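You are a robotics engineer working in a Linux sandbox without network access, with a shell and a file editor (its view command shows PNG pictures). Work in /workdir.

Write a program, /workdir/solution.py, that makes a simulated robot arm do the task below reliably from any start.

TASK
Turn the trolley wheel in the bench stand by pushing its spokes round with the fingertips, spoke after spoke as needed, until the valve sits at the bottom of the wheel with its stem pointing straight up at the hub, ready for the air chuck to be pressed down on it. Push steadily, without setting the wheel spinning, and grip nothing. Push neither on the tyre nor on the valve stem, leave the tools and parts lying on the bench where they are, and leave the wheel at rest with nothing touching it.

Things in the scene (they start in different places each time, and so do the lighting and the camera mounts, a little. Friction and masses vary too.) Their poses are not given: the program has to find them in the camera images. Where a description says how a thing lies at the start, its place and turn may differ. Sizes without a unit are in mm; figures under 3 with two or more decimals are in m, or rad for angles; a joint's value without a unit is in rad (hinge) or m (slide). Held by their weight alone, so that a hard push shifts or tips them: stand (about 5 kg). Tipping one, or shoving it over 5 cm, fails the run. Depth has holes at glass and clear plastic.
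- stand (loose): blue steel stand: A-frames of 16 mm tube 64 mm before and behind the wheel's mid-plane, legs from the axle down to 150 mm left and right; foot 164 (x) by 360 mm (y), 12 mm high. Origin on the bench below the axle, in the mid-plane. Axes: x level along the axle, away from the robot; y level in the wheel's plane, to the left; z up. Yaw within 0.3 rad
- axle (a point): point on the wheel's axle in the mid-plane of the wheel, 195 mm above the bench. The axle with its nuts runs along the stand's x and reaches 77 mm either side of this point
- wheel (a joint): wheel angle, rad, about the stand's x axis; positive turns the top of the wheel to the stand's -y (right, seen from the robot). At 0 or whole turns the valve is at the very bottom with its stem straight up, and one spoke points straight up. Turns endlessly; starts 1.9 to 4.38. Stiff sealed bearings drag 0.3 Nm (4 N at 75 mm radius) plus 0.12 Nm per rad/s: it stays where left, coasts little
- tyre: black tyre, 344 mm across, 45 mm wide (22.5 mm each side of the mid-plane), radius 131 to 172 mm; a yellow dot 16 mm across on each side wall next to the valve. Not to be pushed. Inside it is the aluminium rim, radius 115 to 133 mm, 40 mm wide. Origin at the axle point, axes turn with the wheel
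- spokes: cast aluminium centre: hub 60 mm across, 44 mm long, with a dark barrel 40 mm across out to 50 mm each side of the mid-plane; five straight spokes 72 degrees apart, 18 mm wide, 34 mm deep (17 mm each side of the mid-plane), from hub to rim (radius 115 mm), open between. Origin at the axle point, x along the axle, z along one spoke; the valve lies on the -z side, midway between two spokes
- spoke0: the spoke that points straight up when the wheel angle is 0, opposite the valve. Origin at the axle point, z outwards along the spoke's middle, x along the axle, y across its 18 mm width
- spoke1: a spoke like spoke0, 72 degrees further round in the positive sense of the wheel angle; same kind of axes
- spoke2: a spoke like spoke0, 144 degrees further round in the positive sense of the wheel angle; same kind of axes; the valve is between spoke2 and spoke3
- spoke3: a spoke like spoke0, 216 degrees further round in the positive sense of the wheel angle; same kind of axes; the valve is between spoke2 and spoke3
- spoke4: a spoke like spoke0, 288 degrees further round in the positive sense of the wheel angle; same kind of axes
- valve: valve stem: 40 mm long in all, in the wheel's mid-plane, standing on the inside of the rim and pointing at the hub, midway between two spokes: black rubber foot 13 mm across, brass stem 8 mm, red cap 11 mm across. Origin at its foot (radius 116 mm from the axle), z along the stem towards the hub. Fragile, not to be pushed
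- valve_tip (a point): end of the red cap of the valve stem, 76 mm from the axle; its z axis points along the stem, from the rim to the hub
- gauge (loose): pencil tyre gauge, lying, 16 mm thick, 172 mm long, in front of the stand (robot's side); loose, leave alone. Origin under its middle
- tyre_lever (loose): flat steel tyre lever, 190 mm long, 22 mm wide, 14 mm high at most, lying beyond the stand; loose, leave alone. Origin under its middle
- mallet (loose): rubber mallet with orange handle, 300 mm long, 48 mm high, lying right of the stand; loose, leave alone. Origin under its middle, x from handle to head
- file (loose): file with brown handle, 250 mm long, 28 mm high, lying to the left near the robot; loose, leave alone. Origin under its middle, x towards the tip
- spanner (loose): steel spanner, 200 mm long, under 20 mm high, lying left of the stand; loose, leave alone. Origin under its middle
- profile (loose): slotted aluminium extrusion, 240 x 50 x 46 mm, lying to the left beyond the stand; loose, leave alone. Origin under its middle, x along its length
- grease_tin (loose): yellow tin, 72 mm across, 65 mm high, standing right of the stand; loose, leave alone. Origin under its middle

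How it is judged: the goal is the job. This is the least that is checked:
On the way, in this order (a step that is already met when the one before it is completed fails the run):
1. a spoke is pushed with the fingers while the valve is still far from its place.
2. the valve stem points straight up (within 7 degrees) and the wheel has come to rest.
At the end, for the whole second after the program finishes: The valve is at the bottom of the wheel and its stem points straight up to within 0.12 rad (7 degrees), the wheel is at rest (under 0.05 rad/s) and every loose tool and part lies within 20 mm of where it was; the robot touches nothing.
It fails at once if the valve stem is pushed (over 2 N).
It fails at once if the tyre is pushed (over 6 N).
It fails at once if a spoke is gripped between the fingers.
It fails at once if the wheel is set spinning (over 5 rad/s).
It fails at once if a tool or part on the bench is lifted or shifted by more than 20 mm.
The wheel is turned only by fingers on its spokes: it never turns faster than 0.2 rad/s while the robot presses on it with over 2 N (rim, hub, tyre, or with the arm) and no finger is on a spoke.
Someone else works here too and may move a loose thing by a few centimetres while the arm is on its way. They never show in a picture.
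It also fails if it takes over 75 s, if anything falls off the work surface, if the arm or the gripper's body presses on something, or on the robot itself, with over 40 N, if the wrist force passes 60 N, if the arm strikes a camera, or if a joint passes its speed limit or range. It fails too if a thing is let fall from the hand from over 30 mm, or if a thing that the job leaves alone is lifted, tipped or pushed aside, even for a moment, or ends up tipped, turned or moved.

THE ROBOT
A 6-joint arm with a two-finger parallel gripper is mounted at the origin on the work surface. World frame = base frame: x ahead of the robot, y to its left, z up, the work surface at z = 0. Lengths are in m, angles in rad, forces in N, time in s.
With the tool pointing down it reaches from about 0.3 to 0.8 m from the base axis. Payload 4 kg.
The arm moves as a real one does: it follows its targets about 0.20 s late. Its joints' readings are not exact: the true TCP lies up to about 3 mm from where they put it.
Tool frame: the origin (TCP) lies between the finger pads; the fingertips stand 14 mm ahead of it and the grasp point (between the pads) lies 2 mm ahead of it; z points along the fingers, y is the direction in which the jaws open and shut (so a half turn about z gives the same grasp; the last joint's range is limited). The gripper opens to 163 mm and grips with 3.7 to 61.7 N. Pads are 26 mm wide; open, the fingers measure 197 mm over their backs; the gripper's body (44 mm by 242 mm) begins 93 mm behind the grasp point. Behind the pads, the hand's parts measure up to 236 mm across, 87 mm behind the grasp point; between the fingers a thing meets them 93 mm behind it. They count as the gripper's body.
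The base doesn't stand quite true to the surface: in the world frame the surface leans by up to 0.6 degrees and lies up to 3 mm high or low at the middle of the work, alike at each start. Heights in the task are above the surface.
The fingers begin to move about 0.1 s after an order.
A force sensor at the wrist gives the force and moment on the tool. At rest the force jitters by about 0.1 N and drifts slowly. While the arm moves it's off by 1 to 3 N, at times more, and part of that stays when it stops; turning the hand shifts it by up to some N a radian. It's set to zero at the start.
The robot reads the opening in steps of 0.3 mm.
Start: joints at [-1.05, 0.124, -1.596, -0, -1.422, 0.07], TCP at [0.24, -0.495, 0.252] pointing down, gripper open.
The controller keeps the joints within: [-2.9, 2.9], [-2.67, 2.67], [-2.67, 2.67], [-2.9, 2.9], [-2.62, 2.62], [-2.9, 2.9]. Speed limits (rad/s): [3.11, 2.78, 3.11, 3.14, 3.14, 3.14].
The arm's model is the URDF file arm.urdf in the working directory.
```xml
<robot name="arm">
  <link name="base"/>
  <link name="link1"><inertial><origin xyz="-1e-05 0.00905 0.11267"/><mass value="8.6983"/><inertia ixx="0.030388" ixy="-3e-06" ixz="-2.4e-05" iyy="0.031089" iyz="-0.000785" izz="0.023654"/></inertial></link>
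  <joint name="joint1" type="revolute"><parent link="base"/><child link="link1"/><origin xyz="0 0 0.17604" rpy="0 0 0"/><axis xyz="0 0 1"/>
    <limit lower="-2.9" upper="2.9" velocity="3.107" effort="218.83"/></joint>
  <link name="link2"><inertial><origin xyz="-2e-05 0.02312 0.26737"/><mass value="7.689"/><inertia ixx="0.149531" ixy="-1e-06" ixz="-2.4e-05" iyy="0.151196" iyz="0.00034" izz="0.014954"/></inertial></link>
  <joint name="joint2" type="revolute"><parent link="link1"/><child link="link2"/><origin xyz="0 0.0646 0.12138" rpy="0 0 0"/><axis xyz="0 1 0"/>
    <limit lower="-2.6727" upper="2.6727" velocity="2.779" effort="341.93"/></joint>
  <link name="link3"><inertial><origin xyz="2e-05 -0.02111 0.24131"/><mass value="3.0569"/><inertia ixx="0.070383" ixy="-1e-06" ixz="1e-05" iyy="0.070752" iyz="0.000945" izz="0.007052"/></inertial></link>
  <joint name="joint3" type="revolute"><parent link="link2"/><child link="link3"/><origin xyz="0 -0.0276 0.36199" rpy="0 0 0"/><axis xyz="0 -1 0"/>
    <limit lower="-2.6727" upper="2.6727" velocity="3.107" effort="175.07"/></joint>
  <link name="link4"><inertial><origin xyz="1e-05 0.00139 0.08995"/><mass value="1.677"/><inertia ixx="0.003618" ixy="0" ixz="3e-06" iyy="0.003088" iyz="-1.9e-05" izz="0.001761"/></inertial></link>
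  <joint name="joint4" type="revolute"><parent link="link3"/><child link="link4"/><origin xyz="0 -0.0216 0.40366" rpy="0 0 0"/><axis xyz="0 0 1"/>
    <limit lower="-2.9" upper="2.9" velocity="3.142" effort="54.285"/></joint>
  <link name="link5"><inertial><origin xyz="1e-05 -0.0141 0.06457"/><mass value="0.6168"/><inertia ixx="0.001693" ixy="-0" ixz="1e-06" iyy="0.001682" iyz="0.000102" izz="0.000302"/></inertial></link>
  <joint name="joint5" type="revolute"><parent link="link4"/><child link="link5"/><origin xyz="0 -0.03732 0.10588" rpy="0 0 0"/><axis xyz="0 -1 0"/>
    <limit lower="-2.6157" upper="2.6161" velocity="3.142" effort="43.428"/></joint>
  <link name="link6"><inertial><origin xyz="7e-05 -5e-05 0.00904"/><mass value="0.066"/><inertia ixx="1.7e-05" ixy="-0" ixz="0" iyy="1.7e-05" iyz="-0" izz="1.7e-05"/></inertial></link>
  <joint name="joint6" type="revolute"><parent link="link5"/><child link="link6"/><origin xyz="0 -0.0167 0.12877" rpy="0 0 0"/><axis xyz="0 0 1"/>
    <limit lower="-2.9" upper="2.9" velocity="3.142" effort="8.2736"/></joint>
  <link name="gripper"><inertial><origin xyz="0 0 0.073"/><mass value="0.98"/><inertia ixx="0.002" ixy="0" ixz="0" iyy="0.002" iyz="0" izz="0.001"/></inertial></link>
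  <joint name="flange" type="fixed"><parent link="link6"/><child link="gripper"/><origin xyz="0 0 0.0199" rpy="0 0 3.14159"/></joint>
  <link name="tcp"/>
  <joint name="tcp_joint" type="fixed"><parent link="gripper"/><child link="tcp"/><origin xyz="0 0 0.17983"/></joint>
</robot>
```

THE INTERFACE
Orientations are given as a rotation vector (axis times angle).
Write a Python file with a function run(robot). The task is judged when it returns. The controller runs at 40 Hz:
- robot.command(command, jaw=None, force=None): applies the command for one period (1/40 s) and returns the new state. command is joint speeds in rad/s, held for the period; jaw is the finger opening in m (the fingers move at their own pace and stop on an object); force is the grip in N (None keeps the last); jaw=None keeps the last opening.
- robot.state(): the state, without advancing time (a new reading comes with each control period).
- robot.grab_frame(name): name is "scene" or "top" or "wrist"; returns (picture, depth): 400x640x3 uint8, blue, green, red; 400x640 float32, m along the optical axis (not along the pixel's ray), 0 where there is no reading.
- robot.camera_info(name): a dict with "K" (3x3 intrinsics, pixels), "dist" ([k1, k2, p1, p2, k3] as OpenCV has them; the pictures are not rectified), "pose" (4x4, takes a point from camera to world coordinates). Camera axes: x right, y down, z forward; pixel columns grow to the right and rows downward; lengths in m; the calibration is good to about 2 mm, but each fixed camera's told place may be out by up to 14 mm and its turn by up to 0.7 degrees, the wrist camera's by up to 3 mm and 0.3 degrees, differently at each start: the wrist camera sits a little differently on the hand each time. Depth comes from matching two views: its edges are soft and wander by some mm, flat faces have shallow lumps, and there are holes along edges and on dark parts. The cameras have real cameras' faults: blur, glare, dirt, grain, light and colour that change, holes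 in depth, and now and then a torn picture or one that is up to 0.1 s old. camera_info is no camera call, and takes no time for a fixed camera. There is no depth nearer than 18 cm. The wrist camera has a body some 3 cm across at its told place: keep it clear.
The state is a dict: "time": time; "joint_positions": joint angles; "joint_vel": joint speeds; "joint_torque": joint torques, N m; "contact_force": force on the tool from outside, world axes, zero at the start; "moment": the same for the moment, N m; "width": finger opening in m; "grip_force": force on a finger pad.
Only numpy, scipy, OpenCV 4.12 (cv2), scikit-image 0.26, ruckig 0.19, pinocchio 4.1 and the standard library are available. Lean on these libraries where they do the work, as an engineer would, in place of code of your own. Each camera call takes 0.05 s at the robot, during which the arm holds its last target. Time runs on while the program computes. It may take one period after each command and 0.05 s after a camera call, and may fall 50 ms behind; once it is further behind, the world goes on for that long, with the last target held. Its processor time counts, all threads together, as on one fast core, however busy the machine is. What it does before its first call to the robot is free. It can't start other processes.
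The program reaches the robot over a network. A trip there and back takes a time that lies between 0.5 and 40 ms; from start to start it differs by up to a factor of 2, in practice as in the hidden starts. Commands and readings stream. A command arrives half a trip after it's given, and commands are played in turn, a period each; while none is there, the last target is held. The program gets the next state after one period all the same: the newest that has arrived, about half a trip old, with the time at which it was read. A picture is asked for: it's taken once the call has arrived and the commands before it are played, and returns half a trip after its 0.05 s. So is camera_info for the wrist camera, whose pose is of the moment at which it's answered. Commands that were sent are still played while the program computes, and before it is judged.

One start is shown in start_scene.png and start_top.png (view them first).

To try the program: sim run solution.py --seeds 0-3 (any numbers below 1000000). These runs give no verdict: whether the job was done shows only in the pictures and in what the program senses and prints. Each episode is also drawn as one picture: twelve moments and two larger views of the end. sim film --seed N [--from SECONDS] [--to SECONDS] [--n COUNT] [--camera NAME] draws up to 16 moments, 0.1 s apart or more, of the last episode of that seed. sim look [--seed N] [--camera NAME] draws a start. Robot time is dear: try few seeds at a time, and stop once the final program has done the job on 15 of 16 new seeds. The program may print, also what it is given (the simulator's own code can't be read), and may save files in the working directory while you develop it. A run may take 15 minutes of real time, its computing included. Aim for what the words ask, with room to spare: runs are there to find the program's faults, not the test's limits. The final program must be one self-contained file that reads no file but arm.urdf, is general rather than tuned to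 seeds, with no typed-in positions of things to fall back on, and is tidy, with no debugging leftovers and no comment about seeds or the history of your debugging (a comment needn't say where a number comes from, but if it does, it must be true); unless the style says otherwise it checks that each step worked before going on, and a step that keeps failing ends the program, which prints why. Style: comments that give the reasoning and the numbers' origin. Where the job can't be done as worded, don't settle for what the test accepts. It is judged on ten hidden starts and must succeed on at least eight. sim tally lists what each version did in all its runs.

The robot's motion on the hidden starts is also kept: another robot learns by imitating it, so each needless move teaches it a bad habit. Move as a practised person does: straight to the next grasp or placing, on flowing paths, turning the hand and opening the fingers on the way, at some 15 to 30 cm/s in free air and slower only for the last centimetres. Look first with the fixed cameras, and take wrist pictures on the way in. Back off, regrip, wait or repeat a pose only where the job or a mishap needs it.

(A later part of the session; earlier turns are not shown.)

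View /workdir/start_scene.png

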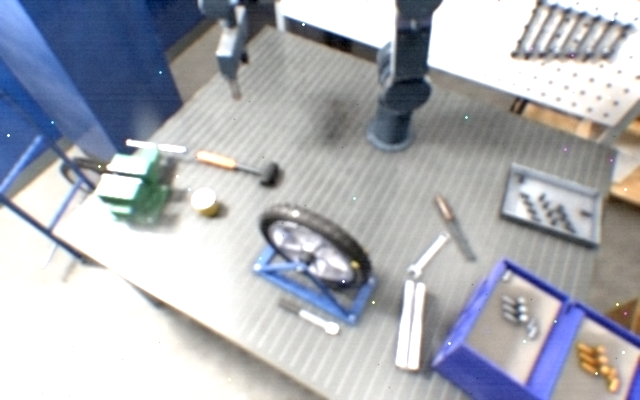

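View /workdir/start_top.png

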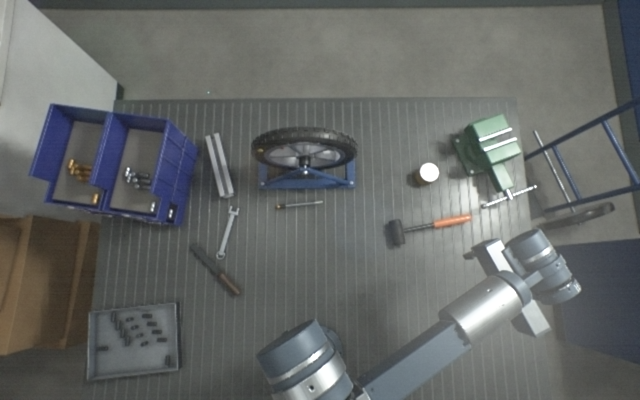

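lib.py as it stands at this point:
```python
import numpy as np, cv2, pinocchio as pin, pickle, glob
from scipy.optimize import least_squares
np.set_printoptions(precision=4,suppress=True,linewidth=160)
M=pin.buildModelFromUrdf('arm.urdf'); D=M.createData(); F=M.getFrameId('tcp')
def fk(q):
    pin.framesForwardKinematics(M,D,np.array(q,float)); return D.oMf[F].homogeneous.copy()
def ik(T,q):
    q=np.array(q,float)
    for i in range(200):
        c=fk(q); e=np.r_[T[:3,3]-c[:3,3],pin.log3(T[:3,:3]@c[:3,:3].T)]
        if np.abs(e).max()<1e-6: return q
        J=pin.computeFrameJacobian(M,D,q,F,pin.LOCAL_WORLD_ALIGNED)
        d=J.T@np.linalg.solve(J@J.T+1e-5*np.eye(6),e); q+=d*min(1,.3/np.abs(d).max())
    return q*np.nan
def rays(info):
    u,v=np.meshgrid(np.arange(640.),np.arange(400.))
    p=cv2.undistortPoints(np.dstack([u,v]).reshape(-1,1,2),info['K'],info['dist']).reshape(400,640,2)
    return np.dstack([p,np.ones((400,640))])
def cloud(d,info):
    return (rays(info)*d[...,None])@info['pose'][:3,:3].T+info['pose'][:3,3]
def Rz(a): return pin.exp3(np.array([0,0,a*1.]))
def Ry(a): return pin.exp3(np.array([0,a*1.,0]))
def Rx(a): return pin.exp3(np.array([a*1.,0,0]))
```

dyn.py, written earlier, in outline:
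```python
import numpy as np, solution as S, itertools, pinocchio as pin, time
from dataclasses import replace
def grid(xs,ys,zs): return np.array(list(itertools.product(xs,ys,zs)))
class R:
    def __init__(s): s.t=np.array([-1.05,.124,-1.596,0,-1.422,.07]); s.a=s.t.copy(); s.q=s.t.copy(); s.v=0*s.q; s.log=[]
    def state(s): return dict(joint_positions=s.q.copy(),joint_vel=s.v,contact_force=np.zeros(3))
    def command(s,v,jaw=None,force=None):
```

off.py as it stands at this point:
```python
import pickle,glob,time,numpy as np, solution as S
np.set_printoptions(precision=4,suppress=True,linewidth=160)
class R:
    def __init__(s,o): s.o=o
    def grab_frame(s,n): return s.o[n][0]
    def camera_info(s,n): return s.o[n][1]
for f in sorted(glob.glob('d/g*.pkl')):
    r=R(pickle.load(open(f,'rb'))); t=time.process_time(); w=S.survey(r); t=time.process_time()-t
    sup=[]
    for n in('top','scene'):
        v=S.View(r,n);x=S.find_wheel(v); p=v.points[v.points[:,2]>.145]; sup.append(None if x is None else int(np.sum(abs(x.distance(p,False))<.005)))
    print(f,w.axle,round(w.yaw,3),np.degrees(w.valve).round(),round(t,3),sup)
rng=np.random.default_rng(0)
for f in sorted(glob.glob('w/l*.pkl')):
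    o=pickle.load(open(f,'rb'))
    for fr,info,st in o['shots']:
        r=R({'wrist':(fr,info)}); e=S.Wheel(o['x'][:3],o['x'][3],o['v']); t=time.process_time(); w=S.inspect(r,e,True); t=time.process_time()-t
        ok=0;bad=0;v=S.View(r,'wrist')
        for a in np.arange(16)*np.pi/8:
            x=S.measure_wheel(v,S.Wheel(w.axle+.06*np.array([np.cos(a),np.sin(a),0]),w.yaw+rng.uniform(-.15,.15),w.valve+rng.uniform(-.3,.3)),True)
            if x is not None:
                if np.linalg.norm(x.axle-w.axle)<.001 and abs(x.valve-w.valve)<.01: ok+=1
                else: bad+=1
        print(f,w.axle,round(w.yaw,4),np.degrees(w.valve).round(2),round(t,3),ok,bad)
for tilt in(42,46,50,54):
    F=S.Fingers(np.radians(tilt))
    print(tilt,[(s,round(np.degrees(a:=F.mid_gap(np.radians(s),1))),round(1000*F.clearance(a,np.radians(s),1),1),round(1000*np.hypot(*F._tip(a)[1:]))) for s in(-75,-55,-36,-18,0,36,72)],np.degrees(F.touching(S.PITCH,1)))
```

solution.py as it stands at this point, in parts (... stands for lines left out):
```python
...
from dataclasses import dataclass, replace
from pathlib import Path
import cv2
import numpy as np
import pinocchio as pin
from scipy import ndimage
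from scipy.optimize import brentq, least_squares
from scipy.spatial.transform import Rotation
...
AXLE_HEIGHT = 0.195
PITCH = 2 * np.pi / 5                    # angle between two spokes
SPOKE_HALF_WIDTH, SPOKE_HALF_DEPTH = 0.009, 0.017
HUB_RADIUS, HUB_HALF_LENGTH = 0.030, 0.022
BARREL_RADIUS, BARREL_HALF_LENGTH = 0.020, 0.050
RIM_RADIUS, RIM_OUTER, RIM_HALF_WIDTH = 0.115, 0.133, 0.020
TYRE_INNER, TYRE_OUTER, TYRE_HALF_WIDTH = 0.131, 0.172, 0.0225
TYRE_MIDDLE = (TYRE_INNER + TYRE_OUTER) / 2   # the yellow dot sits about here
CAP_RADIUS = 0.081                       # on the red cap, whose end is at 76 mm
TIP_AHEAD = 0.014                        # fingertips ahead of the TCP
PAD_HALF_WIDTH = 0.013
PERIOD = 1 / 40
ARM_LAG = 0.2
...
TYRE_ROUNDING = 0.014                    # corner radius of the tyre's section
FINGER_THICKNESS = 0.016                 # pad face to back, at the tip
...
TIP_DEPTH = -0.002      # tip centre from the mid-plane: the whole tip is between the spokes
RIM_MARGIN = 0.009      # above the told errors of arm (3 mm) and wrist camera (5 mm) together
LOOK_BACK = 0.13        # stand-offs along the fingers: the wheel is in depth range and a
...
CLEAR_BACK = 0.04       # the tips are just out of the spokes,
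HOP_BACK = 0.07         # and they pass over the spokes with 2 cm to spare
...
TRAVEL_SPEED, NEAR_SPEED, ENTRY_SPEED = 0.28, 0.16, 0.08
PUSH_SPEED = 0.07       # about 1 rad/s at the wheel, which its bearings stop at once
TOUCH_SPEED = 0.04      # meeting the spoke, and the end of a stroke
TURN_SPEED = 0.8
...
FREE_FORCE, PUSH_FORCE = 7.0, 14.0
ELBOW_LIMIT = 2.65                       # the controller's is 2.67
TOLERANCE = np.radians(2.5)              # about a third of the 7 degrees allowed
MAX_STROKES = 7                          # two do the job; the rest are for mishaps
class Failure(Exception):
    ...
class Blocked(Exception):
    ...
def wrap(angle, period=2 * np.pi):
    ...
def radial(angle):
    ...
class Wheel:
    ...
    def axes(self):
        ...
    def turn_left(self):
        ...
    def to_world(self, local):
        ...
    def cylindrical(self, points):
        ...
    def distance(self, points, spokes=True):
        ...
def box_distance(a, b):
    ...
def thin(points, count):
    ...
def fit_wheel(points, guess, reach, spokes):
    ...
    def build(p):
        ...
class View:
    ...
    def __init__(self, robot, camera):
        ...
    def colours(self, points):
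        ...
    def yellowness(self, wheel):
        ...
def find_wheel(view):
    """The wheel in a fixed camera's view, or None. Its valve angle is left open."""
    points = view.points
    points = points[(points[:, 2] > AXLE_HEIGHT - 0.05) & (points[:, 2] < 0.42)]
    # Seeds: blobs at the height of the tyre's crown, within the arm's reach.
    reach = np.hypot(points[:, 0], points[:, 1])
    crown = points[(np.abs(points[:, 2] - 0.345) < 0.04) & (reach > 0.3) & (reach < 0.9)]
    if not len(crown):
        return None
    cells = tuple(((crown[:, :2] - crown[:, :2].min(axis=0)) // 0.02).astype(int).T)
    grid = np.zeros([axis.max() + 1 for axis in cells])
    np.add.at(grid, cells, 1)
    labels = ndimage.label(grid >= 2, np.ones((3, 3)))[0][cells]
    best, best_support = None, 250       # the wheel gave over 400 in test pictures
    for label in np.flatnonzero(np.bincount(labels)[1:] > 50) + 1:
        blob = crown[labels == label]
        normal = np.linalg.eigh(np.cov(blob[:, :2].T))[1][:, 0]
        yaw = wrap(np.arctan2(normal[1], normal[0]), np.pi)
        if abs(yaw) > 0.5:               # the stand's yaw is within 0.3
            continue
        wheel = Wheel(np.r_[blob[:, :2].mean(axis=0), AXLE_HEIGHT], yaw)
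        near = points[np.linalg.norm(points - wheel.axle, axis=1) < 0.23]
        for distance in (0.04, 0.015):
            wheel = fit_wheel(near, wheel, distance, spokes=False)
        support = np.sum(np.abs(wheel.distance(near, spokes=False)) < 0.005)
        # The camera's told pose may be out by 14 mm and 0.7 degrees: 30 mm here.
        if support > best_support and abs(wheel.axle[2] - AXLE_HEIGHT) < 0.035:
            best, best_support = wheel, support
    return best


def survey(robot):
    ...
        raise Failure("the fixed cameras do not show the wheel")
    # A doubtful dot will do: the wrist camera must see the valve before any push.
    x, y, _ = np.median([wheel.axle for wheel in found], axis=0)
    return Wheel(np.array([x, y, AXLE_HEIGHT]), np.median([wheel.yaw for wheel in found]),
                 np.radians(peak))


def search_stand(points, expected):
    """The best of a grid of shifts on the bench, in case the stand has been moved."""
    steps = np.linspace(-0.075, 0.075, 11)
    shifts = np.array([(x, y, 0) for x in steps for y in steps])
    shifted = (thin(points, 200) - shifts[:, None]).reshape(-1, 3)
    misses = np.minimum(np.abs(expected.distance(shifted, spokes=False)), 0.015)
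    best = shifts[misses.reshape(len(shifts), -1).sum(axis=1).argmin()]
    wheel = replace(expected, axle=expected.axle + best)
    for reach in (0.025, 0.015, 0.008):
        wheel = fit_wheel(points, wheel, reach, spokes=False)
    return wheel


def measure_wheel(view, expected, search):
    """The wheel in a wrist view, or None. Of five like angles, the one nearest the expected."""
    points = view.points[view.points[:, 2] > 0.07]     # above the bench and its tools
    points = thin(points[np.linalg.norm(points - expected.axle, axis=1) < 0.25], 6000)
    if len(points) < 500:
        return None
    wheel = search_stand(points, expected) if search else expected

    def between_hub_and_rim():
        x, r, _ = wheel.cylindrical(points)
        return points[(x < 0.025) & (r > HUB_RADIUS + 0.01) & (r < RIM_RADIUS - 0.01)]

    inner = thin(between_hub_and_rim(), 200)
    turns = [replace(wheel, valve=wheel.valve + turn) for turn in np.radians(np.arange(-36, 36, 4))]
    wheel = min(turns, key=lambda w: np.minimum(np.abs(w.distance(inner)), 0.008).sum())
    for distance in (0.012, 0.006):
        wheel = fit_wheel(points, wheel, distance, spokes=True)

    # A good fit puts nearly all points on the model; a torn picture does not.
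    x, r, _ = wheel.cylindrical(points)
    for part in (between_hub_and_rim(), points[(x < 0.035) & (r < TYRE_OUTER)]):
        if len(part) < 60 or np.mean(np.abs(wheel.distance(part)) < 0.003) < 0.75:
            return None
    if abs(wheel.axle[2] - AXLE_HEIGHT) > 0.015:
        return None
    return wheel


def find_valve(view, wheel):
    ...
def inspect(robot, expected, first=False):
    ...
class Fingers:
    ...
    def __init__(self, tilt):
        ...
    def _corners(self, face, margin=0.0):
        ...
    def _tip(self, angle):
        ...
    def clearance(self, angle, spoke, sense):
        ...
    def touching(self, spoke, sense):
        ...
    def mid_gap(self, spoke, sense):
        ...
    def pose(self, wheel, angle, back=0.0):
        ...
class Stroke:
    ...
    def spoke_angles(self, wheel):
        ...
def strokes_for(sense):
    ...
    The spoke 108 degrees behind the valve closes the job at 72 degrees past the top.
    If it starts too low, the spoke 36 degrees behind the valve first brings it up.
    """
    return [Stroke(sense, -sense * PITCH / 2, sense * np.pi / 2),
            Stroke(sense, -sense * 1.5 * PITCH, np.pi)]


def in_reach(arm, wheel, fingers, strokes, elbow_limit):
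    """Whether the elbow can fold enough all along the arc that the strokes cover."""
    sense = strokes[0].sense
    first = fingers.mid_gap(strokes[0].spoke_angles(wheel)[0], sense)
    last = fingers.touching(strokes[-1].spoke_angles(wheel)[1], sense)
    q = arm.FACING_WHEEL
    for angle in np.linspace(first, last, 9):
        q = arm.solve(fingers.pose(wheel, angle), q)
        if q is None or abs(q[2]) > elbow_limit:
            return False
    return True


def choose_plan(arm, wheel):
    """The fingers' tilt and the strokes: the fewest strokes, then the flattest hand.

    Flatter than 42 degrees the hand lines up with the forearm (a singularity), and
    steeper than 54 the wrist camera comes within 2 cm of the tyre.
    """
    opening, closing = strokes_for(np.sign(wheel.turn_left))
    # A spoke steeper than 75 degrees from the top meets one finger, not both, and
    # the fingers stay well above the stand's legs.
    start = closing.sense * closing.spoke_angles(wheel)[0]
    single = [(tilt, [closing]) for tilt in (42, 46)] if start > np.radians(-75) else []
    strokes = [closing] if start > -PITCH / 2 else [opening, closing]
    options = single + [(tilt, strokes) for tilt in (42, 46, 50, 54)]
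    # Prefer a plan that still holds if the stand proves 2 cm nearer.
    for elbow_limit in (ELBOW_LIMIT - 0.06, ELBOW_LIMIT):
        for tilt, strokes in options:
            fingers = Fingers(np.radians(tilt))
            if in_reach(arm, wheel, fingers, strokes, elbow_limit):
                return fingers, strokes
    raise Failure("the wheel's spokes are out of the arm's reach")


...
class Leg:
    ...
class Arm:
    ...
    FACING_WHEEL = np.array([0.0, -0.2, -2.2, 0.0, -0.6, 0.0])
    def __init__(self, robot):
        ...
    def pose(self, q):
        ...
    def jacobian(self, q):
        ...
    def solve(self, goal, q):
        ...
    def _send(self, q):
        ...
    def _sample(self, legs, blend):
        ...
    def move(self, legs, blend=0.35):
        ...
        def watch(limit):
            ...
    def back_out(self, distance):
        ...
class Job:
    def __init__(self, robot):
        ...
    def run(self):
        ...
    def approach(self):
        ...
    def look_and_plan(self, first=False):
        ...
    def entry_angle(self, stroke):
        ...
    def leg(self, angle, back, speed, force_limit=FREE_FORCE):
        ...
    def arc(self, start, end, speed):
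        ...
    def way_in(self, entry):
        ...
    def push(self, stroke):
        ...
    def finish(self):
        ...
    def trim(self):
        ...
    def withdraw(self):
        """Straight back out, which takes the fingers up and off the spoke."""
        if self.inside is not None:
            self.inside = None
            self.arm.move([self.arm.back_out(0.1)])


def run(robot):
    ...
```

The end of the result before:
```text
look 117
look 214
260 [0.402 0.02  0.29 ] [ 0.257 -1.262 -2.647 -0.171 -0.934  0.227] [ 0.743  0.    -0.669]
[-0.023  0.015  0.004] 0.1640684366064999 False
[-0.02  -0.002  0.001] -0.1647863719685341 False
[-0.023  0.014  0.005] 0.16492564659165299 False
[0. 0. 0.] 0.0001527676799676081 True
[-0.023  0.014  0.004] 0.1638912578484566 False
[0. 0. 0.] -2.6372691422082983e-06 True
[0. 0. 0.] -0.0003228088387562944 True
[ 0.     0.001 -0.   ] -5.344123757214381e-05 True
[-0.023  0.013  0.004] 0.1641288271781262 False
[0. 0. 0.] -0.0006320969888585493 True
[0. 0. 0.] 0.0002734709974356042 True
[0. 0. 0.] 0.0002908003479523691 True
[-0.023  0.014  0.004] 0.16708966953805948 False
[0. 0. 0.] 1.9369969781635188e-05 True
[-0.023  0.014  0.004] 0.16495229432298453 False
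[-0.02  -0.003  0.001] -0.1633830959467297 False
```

```bash
cd /workdir; python - <<'E'
s=open('solution.py').read()
a=s.index('def in_reach'); b=s.index('def choose_plan')
s=s[:a]+'''def in_reach(arm, wheel, fingers, strokes, elbow_limit):
    """Whether the elbow can fold enough, along the strokes and on the ways in and out."""
    sense = strokes[0].sense
    first = fingers.mid_gap(strokes[0].spoke_angles(wheel)[0], sense)
    last = fingers.touching(strokes[-1].spoke_angles(wheel)[1], sense)
    places = [(first, LOOK_BACK), (first, HOP_BACK)]
    places += [(angle, 0) for angle in np.linspace(first, last, 5)]
    places += [(last, HOP_BACK / 2), (last, HOP_BACK)]
    q = arm.FACING_WHEEL
    for angle, back in places:
        q = arm.solve(fingers.pose(wheel, angle, back), q)
        if q is None or abs(q[2]) > elbow_limit:
            return False
    return True


'''+s[b:]
a=s.index('def search_stand'); b=s.index('def measure_wheel')
s=s[:a]+'''def search_stand(points, expected):
    """The best of a grid of shifts and turns on the bench, in case the stand was moved."""
    steps = np.linspace(-0.072, 0.072, 13)
    shifts = np.array([(x, y, 0) for x in steps for y in steps])
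    shifted = (thin(points, 120) - shifts[:, None]).reshape(-1, 3)
    turned = [replace(expected, yaw=expected.yaw + turn) for turn in (-0.12, 0, 0.12)]
    misses = np.minimum([np.abs(wheel.distance(shifted)) for wheel in turned], 0.012)
    misses = misses.reshape(len(turned), len(shifts), -1).sum(axis=2)
    turn, shift = np.unravel_index(misses.argmin(), misses.shape)
    wheel = replace(turned[turn], axle=expected.axle + shifts[shift])
    return fit_wheel(points, wheel, 0.02, spokes=True)


'''+s[b:]
s=s.replace("self.arm.back_out(0.1)","self.arm.back_out(HOP_BACK)")
open('solution.py','w').write(s)
E
python off.py | sed 's/np.float64//g' | tail -12 | head -8; python dyn.py
```

```text
w/l478.pkl [ 0.4865 -0.0759  0.1919] -0.2834 -50.95 0.121 16 0
w/l478.pkl [ 0.4862 -0.0752  0.1919] -0.2837 -50.86 0.058 14 0
w/l625.pkl [ 0.6231 -0.0169  0.1957] 0.1675 30.05 0.056 16 0
w/l625.pkl [ 0.6226 -0.0168  0.196 ] 0.1663 30.15 0.051 15 0
w/l647.pkl [ 0.6499 -0.0739  0.1914] -0.2056 1.13 0.058 15 1
w/l647.pkl [ 0.649  -0.0738  0.1912] -0.2058 1.14 0.057 15 0
w/l657.pkl [0.6489 0.0895 0.1964] 0.1719 51.97 0.059 15 0
w/l657.pkl [0.6485 0.0903 0.1962] 0.1715 52.19 0.057 14 0
FAIL Wheel(axle=array([ 0.44 , -0.005,  0.195]), yaw=0.23369270060940012, valve=1.0764279195714994) the path leaves the arm's reach
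0.44 [  3.356  19.764  33.312   1.874  -2.61    0.74   -1.602 -12.05 ] [(46, 1), (46, 2), (46, 2), (46, 2), (50, 2), (50, 2), (50, 2), (50, 2), (50, 2), (50, 2), (50, 2), (50, 2), (54, 2)]
FAIL Wheel(axle=array([0.47 , 0.095, 0.195]), yaw=-0.16161467460375153, valve=-1.110987173360264) the path leaves the arm's reach
FAIL Wheel(axle=array([ 0.47 , -0.024,  0.195]), yaw=0.07212807120922671, valve=1.227839332983604) the path leaves the arm's reach
0.47 [  8.326  26.112  32.282   5.172  -2.595   0.708  -1.485 -12.525] [(42, 1), (42, 2), (42, 2), (42, 2), (46, 1), (46, 1), (46, 2), (46, 2), (46, 2), (50, 2), (50, 2), (50, 2)]
0.5 [ 10.773  32.255  30.448   7.366  -2.625   0.487  -1.398 -12.5  ] [(42, 1), (42, 1), (42, 1), (42, 1), (42, 2), (42, 2), (42, 2), (42, 2), (42, 2), (46, 1), (46, 1), (46, 1), (46, 1), (46, 1)]
0.55 [ 10.885  32.313  33.11    8.377  -2.59    0.399  -1.209 -13.1  ] [(42, 1), (42, 1), (42, 1), (42, 1), (42, 1), (42, 1), (42, 2), (42, 2), (42, 2), (42, 2), (42, 2), (42, 2), (46, 1), (46, 1)]
0.62 [ 10.955  34.869  43.25    8.641  -2.495   0.202  -0.948 -12.9  ] [(42, 1), (42, 1), (42, 1), (42, 1), (42, 1), (42, 1), (42, 1), (42, 1), (42, 1), (42, 2), (42, 2), (42, 2), (42, 2), (42, 2)]
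0.73 [ 11.108  38.126  43.742   8.636  -2.257   0.198  -0.821 -12.65 ] [(42, 1), (42, 1), (42, 1), (42, 1), (42, 1), (42, 1), (42, 1), (42, 1), (42, 1), (42, 1), (42, 2), (42, 2), (42, 2), (42, 2)]
```

```bash
cd /workdir; python - <<'E'
s=open('solution.py').read()
s=s.replace('''    places = [(first, LOOK_BACK), (first, HOP_BACK)]
    places += [(angle, 0) for angle in np.linspace(first, last, 5)]
    places += [(last, HOP_BACK / 2), (last, HOP_BACK)]
''','''    places = [(first, LOOK_BACK)]
    places += [(angle, back) for angle in np.linspace(first, last, 5) for back in (HOP_BACK, 0)]
''')
s=s.replace("start > -PITCH / 2 else","start > np.radians(-55) else")
open('solution.py','w').write(s)
E
sed -i 's/else: bad+=1/else: bad+=1; print("  bad",x.axle-w.axle,x.valve-w.valve)/' off.py; python off.py | grep bad; python dyn.py
cat > dev_head.py <<'E'

# ---- development logging
import pickle as _p, os as _o
_run=run; _inspect=inspect
class _Rec:
    def __init__(s,r): s.r=r; s.log=[]; s.frames=[]; s.looks=[]
    def state(s): return s.r.state()
    def camera_info(s,n): s.info=s.r.camera_info(n); return s.info
    def grab_frame(s,n):
        f=s.r.grab_frame(n); s.frames.append((n,f,s.info,len(s.log))); return f
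    def command(s,v,**k):
        st=s.r.command(v,**k); s.log.append(np.r_[st['time'],v,st['joint_positions'],st['contact_force'],st['width'],st['grip_force']]); return st
def inspect(robot,expected,first=False):
    n=len(robot.frames); w=_inspect(robot,expected,first)
    robot.looks.append((len(robot.log),w.axle,w.yaw,w.valve))
    print(f"t={robot.state()['time']:.2f} valve {np.degrees(w.valve):.1f} (exp {np.degrees(expected.valve):.1f}) axle {w.axle.round(4)} d {((w.axle-expected.axle)*1e3).round(1)} yaw {w.yaw:.3f} d {w.yaw-expected.yaw:.3f} pics {len(robot.frames)-n}")
    return w
def run(robot):
    r=_Rec(robot)
    try: _run(r)
    finally:
        L=np.array(r.log); name=f"r/{r.looks[0][1][0]*1e4:.0f}" if r.looks else f"r/x{_o.getpid()}"
        print(name,'maxF',np.linalg.norm(L[:,13:16],axis=1).max().round(1),'grip',L[:,17].max().round(1),'fixed pics',sum(f[0]!='wrist' for f in r.frames))
        _p.dump(dict(log=L,frames=r.frames,looks=r.looks),open(name+'.pkl','wb'))
E
mkdir -p r; cat solution.py dev_head.py > dev.py
```

```text
  bad [0.     0.0001 0.0001] -1.2570759998687404
0.44 [  3.321  19.721  22.044   1.874  -2.6     0.742  -1.537 -12.05 ] [(46, 1), (46, 2), (46, 2), (50, 1), (50, 1), (50, 1), (50, 2), (50, 2), (50, 2), (50, 2), (50, 2), (54, 1), (54, 1), (54, 2)]
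0.47 [  3.426  19.743  21.085   3.251  -2.595   0.679  -1.485 -12.525] [(42, 1), (42, 2), (42, 2), (46, 1), (46, 1), (46, 2), (46, 2), (46, 2), (50, 1), (50, 1), (50, 1), (50, 2), (50, 2), (54, 1)]
0.5 [ 10.773  32.255  30.448   7.366  -2.625   0.487  -1.398 -12.5  ] [(42, 1), (42, 1), (42, 1), (42, 1), (42, 2), (42, 2), (42, 2), (42, 2), (42, 2), (46, 1), (46, 1), (46, 1), (46, 1), (46, 1)]
0.55 [ 10.885  32.313  33.11    8.377  -2.59    0.399  -1.209 -13.1  ] [(42, 1), (42, 1), (42, 1), (42, 1), (42, 1), (42, 1), (42, 2), (42, 2), (42, 2), (42, 2), (42, 2), (42, 2), (46, 1), (46, 1)]
0.62 [ 10.955  34.869  43.25    8.641  -2.495   0.202  -0.948 -12.9  ] [(42, 1), (42, 1), (42, 1), (42, 1), (42, 1), (42, 1), (42, 1), (42, 1), (42, 1), (42, 2), (42, 2), (42, 2), (42, 2), (42, 2)]
0.73 [ 11.108  38.126  43.742   8.636  -2.257   0.198  -0.821 -12.65 ] [(42, 1), (42, 1), (42, 1), (42, 1), (42, 1), (42, 1), (42, 1), (42, 1), (42, 1), (42, 1), (42, 2), (42, 2), (42, 2), (42, 2)]
```

```bash
cd /workdir; python - <<'E'
s=open('solution.py').read()
s=s.replace('''        return None
    return wheel


def find_valve''','''        return None
    return replace(wheel, valve=expected.valve + wrap(wheel.valve - expected.valve, PITCH))


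def find_valve''')
open('solution.py','w').write(s)
E
cat solution.py dev_head.py > dev.py; sim run dev.py --seeds 8-11
```

```text
seed 8: ran (11.85 s)
  peaks (forces smoothed over 0.04 s; joint_speed as a share of its limit): {'wrist_N': 9.16, 'joint_speed': 0.27}
  printed:
    t=3.80 valve 52.2 (exp 52.0) axle [0.6485 0.0903 0.1961] d [-9.2  5.5  1.1] yaw 0.169 d 0.003 pics 1
    t=8.38 valve 174.1 (exp 180.0) axle [0.6487 0.0881 0.1959] d [ 0.2 -2.2 -0.3] yaw 0.173 d 0.004 pics 1
    t=9.27 valve 182.2 (exp 180.0) axle [0.649  0.0874 0.1944] d [ 0.3 -0.7 -1.5] yaw 0.173 d 0.000 pics 1
    t=10.54 valve 182.3 (exp 182.2) axle [0.6487 0.0878 0.1951] d [-0.2  0.4  0.8] yaw 0.173 d -0.001 pics 1
    done: valve 2.3 degrees from the bottom
    r/6485 maxF 11.6 grip 4.1 fixed pics 2
seed 9: ran (14.41 s)
  peaks (forces smoothed over 0.04 s; joint_speed as a share of its limit): {'wrist_N': 10.19, 'joint_speed': 0.25}
  printed:
    t=3.36 valve 30.0 (exp 31.0) axle [ 0.623  -0.0172  0.1957] d [ -2.1 -11.    0.7] yaw 0.168 d -0.002 pics 1
    t=6.48 valve 86.8 (exp 90.0) axle [ 0.6218 -0.0172  0.1951] d [-1.2 -0.  -0.6] yaw 0.168 d 0.000 pics 1
    t=11.08 valve 175.8 (exp 180.0) axle [ 0.6214 -0.0175  0.1947] d [-0.4 -0.3 -0.3] yaw 0.169 d 0.001 pics 1
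    t=11.86 valve 182.3 (exp 180.0) axle [ 0.6215 -0.0175  0.1946] d [ 0.1 -0.1 -0.1] yaw 0.170 d 0.001 pics 1
    t=13.10 valve 182.5 (exp 182.3) axle [ 0.6216 -0.0173  0.1945] d [ 0.1  0.2 -0.1] yaw 0.167 d -0.003 pics 1
    done: valve 2.5 degrees from the bottom
    r/6230 maxF 12.8 grip 4.2 fixed pics 2
seed 10: ran (14.94 s)
  peaks (forces smoothed over 0.04 s; joint_speed as a share of its limit): {'wrist_N': 10.55, 'joint_speed': 0.26}
  printed:
    t=3.53 valve 1.1 (exp 2.0) axle [ 0.6498 -0.0738  0.1913] d [ 2.5 -5.  -3.7] yaw -0.206 d 0.014 pics 1
    t=7.36 valve 84.7 (exp 90.0) axle [ 0.6477 -0.0734  0.1906] d [-2.1  0.4 -0.7] yaw -0.205 d 0.001 pics 1
    t=12.41 valve 179.9 (exp 180.0) axle [ 0.6475 -0.073   0.1903] d [-0.2  0.4 -0.3] yaw -0.204 d 0.002 pics 1
    t=13.63 valve 180.2 (exp 179.9) axle [ 0.6482 -0.0735  0.1903] d [ 0.7 -0.5 -0. ] yaw -0.204 d -0.001 pics 1
    done: valve 0.2 degrees from the bottom
    r/6498 maxF 13.4 grip 4.7 fixed pics 2
seed 11: ran (12.97 s)
  peaks (forces smoothed over 0.04 s; joint_speed as a share of its limit): {'wrist_N': 11.58, 'joint_speed': 0.39}
  printed:
    t=2.83 valve -50.7 (exp -49.0) axle [ 0.4869 -0.076   0.192 ] d [ 9.7  0.9 -3. ] yaw -0.284 d -0.006 pics 1
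    t=5.54 valve -85.7 (exp -90.0) axle [ 0.4864 -0.0728  0.1936] d [-0.5  3.2  1.6] yaw -0.283 d 0.001 pics 1
    t=10.32 valve 181.6 (exp 180.0) axle [ 0.4866 -0.0724  0.193 ] d [ 0.2  0.5 -0.7] yaw -0.284 d -0.001 pics 1
    t=11.66 valve 181.4 (exp 181.6) axle [ 0.4865 -0.0737  0.1934] d [-0.2 -1.3  0.4] yaw -0.285 d -0.001 pics 1
    done: valve 1.4 degrees from the bottom
    r/4869 maxF 15.9 grip 5.7 fixed pics 2
seed 8 drawn, picture: /workdir/pics/film_24_8.png
seed 9 drawn, picture: /workdir/pics/film_24_9.png
seed 10 drawn, picture: /workdir/pics/film_24_10.png
seed 11 drawn, picture: /workdir/pics/film_24_11.png
4 run
```

```bash
cd /workdir; cat > an.py <<'E'
import sys,pickle,numpy as np,cv2, solution as S
from lib import fk
np.set_printoptions(precision=1,suppress=True,linewidth=160)
W=1700;rows=[]
for n in sys.argv[1:]:
    o=pickle.load(open(f'r/{n}.pkl','rb'));L=o['log'];_,ax,yaw,v=o['looks'][0];w=S.Wheel(ax,yaw,v)
    T=np.array([fk(q) for q in L[:,7:13]]); tip=(T[:,:3,3]+.014*T[:,:3,2]-ax)@w.axes; F=L[:,13:16]@w.axes; t=L[:,0]
    q=L[0,7:13]+np.cumsum(L[:,1:7],0)/40; Tt=np.array([fk(x) for x in q])
    sp=np.r_[0,np.linalg.norm(np.diff(T[:,:3,3],axis=0),axis=1)/np.maximum(np.diff(t),.02)]
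    I=np.full((330,W,3),255,np.uint8)
    for k in range(-15,16,5): cv2.line(I,(0,165-k*10),(W,165-k*10),(200,200,200))
    for k in range(16): cv2.line(I,(k*110,0),(k*110,330),(220,220,220))
    def pl(y,c): cv2.polylines(I,[np.c_[t*110,165-y*10].astype(np.int32)],False,c,1,cv2.LINE_AA)
    pl(F[:,0],(0,0,255));pl(F[:,1],(0,170,0));pl(F[:,2],(255,0,0));pl(sp*50,(0,0,0));pl(np.degrees(np.arctan2(-tip[:,1],tip[:,2]))/10,(200,0,200));pl(np.maximum(tip[:,0]*200,-16),(0,160,220))
    for i,*_ in o['looks']: cv2.circle(I,(int(t[i-1]*110),165),5,(0,0,0)); print(n,'target-actual',(Tt[i-1,:3,3]-T[i-1,:3,3])@w.axes*1e3,'F',F[i-1])
    rows.append(I)
cv2.imwrite('a.png',np.vstack(rows))
E
python an.py 6485 6230 6498 4869
```

View /workdir/a.png

View /workdir/pics/film_24_9.png

```text
6485 target-actual [ 0.2  0.8 -1.5] F [ 1.1 -0.1  0.6]
6485 target-actual [-0.5 -0.5 -2.5] F [0.4 4.3 2.5]
6485 target-actual [-0.4 -0.1 -1.1] F [1.6 3.8 2.5]
6485 target-actual [-0.8  0.1 -0.1] F [1.1 0.1 0.1]
6230 target-actual [ 0.6  0.8 -0.4] F [-0.3  0.9 -0.2]
6230 target-actual [-0.7 -0.1 -2. ] F [-0.7  5.3 -0. ]
6230 target-actual [-1.   0.3 -3.5] F [1.7 3.2 3.2]
6230 target-actual [-0.1 -0.2 -0.2] F [2.2 3.6 2.1]
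6230 target-actual [-0.9  0.2 -0.4] F [-0.5  0.6  0.3]
6498 target-actual [ 0.   0.7 -1.2] F [ 0.3 -0.4  0.1]
6498 target-actual [-2.2 -1.  -6.7] F [2.2 3.7 0.7]
6498 target-actual [-1.   0.1 -2.1] F [ 4.2 -1.9  4.8]
6498 target-actual [-0.7  0.8  0.8] F [ 0.7 -0.2 -0.1]
4869 target-actual [ 0.3  0.7 -1.1] F [-0.7  0.1 -0. ]
4869 target-actual [-0.8  0.9 -3.6] F [-1.2 -5.7  0.3]
4869 target-actual [-1.2 -1.1 -3.1] F [3.4 1.1 5.8]
4869 target-actual [-0.3  0.3  0.8] F [-0.1 -0.  -0.2]
```

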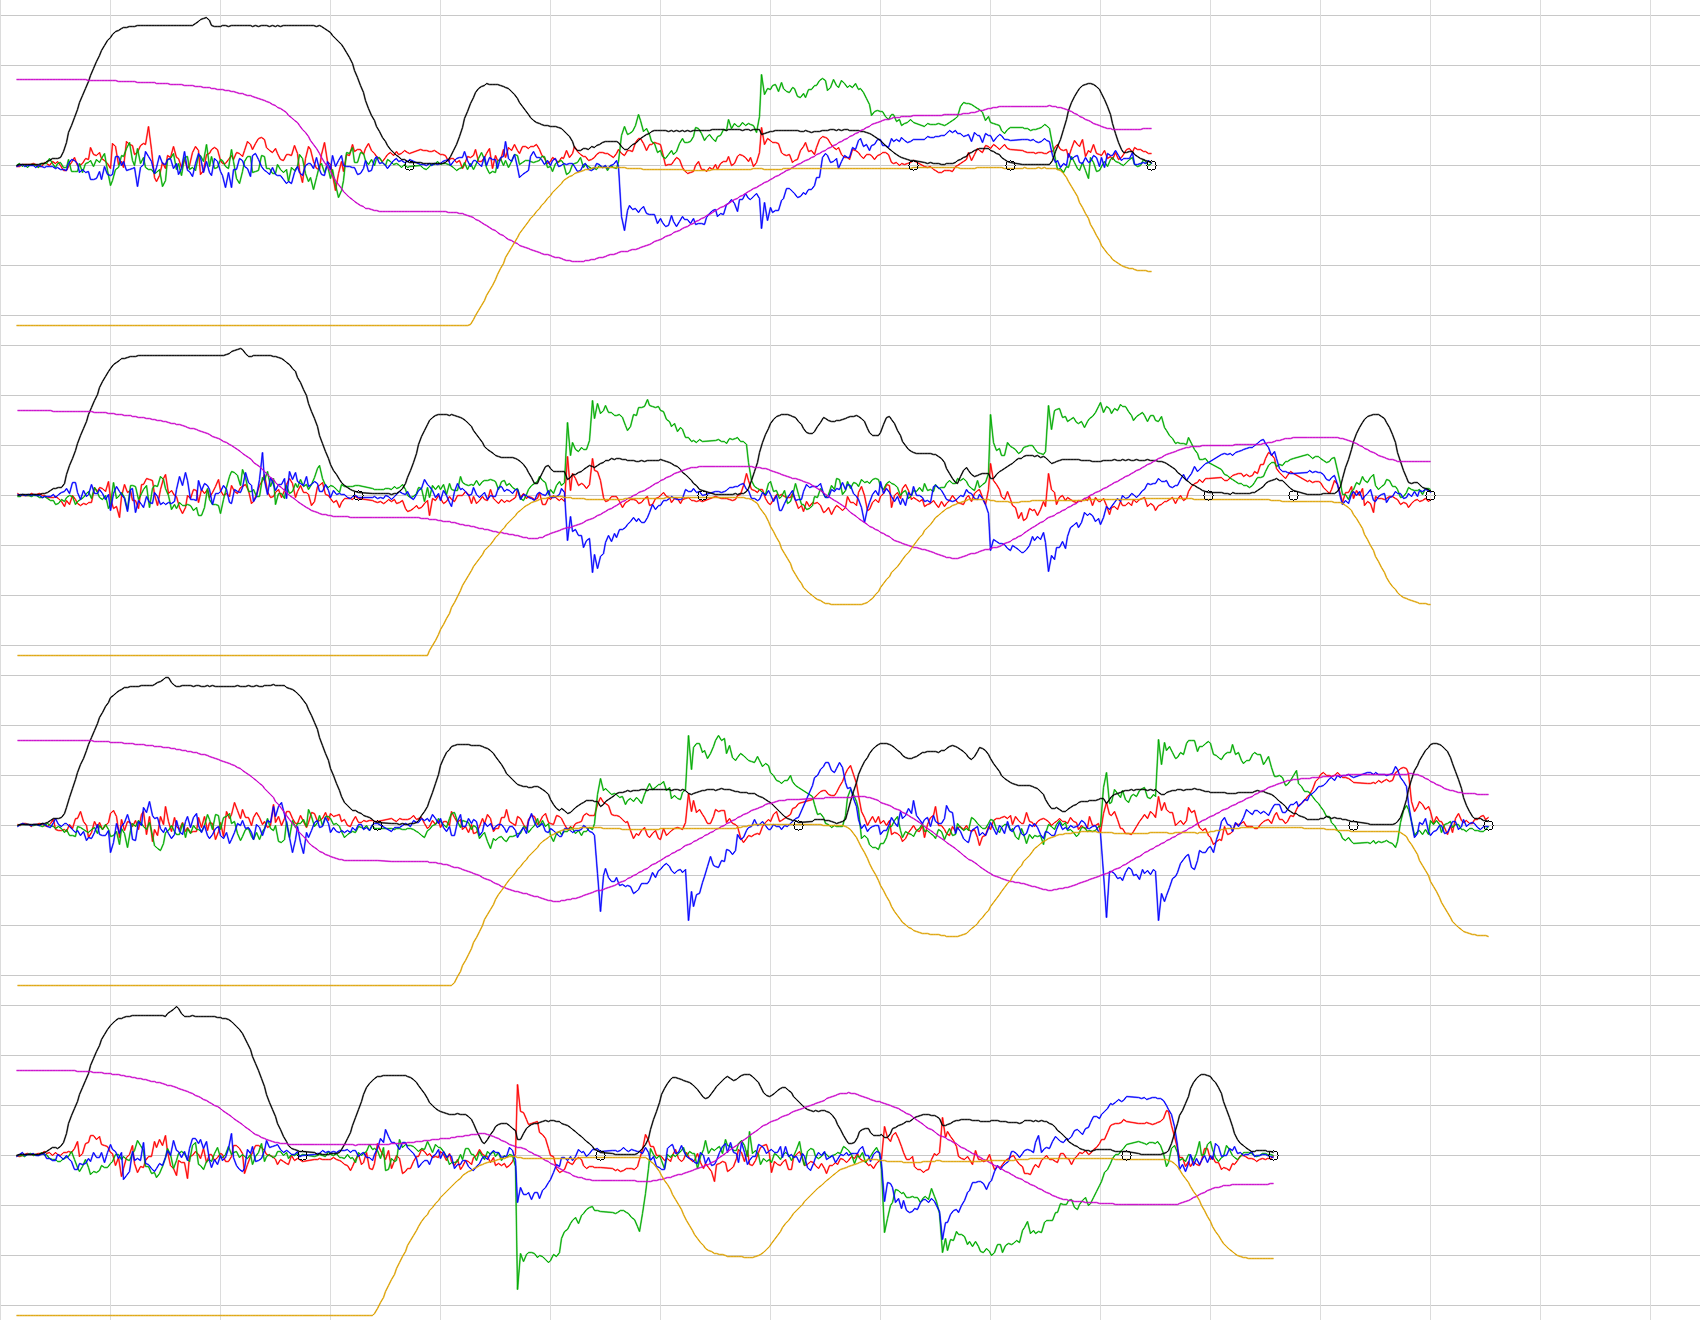

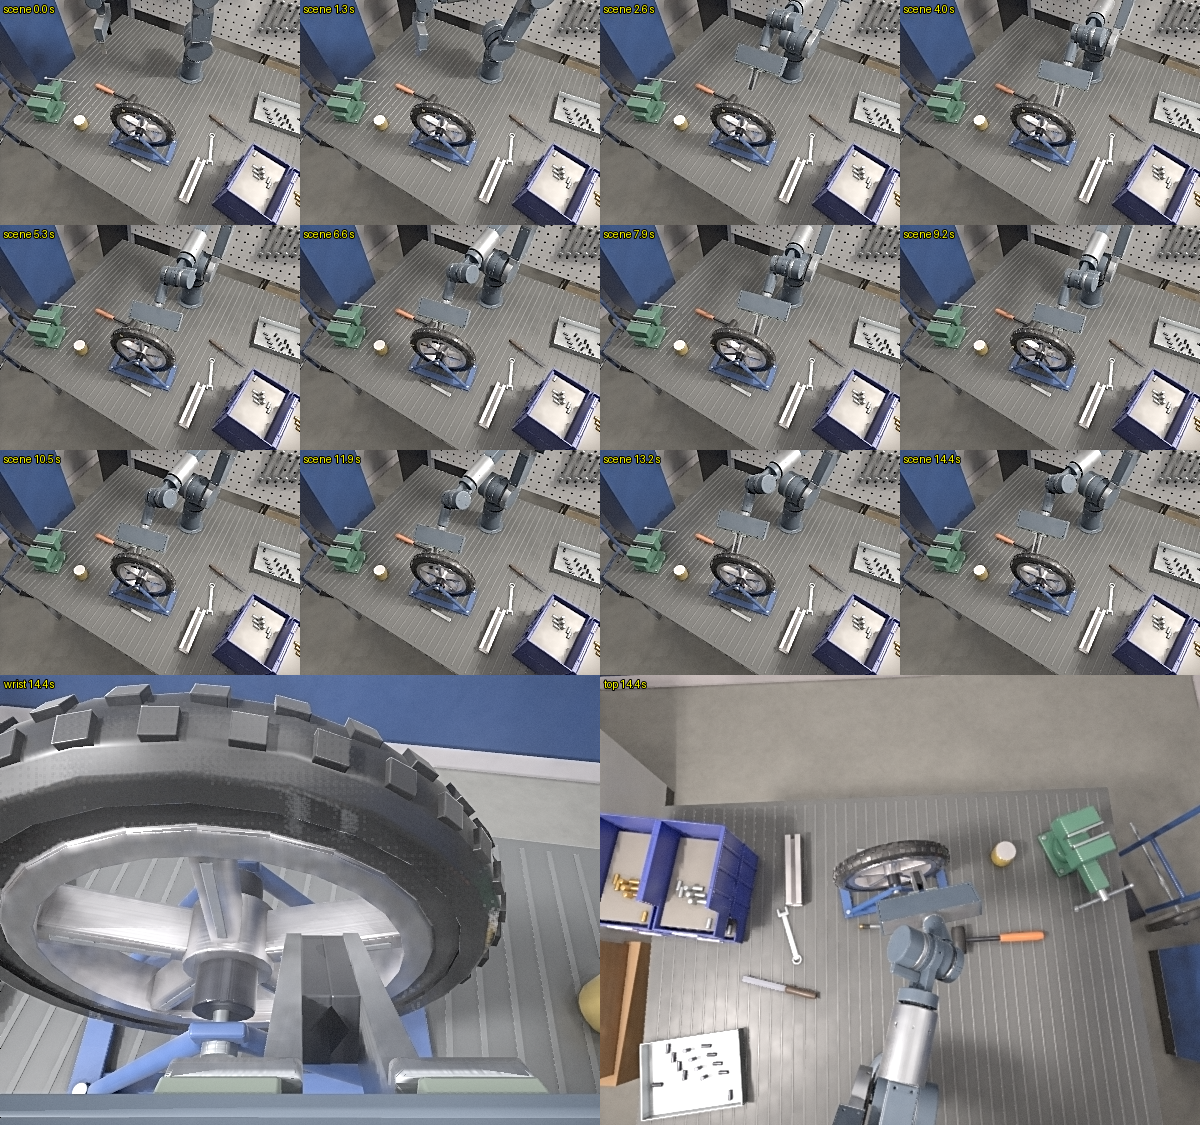

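```bash
cd /workdir; cat > an2.py <<'E'
import sys,pickle,numpy as np,cv2, solution as S
from lib import fk
from dyn import FING,BODY
np.set_printoptions(precision=1,suppress=True,linewidth=160)
W=1700;rows=[]
for n in sys.argv[1:]:
    o=pickle.load(open(f'r/{n}.pkl','rb'));L=o['log'];_,ax,yaw,v=o['looks'][0];w=S.Wheel(ax,yaw,v);t=L[:,0]
    q=L[0,7:13]+np.cumsum(L[:,1:7],0)/40
    T=np.array([fk(x) for x in L[:,7:13]]);Tt=np.array([fk(x) for x in q])
    a=Tt[0,:3,3].copy();b=a.copy();Fl=[]
    for x in Tt[:,:3,3]: Fl.append(b.copy()); a+=(x-a)*.25;b+=(a-b)*.25
    E=(T[:,:3,3]-np.array(Fl))@w.axes
    cl=np.array([w.distance(FING@x[:3,:3].T+x[:3,3],False).min() for x in T])
    I=np.full((330,W,3),255,np.uint8)
    for k in range(-15,16,5): cv2.line(I,(0,165-k*10),(W,165-k*10),(200,200,200))
    for k in range(16): cv2.line(I,(k*110,0),(k*110,330),(220,220,220))
    def pl(y,c): cv2.polylines(I,[np.c_[t*110,165-np.clip(y,-16,16)*10].astype(np.int32)],False,c,1,cv2.LINE_AA)
    pl(E[:,0]*1e3,(0,0,255));pl(E[:,1]*1e3,(0,170,0));pl(E[:,2]*1e3,(255,0,0));pl(cl*1e3,(0,0,0));pl(-L[:,17],(200,0,200));pl(L[:,16]*1e3,(0,160,220))
    for i,*_ in o['looks']: cv2.circle(I,(int(t[i-1]*110),165),5,(0,0,0)); print(n,(q[i-1]-L[i-1,7:13])*1e3)
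    rows.append(I)
cv2.imwrite('a.png',np.vstack(rows))
E
python an2.py 6485 6230 6498 4869
```

View /workdir/a.png

```text
6485 [ 1.4  3.6  0.1 -1.7  1.1  0.8]
6485 [-1.1  2.8 -1.4  1.4  1.5 -1.9]
6485 [-0.7  0.7 -0.9  2.6  0.2 -3.3]
6485 [ 0.1 -2.6 -1.9 -0.7 -0.9  0.3]
6230 [ 2.2  1.9  0.3 -1.   1.5 -0.3]
6230 [-1.4  1.6 -1.4  3.  -0.3 -4.9]
6230 [-0.4  3.  -2.4  1.2 -0.  -1.5]
6230 [-1.   0.3 -0.1  2.1 -0.4 -3.3]
6230 [-0.4 -2.1 -2.  -0.8 -0.9  0.4]
6498 [ 1.2  2.7 -0.1 -1.5  0.5  0.9]
6498 [-1.4  4.2 -5.7  1.6  1.2 -2. ]
6498 [ 0.4  0.9 -1.9  0.5 -0.7  0.1]
6498 [ 1.5 -3.6 -1.4  0.1 -1.  -0.3]
4869 [ 4.6  1.9 -1.7 -4.4  0.5  3.2]
4869 [ 1.7  1.8 -5.3 -1.1  4.5  3.6]
4869 [-0.4  1.3 -3.1  0.5 -1.7 -0.2]
4869 [ 0.9 -2.7 -0.1  0.4 -0.7 -0.1]
```

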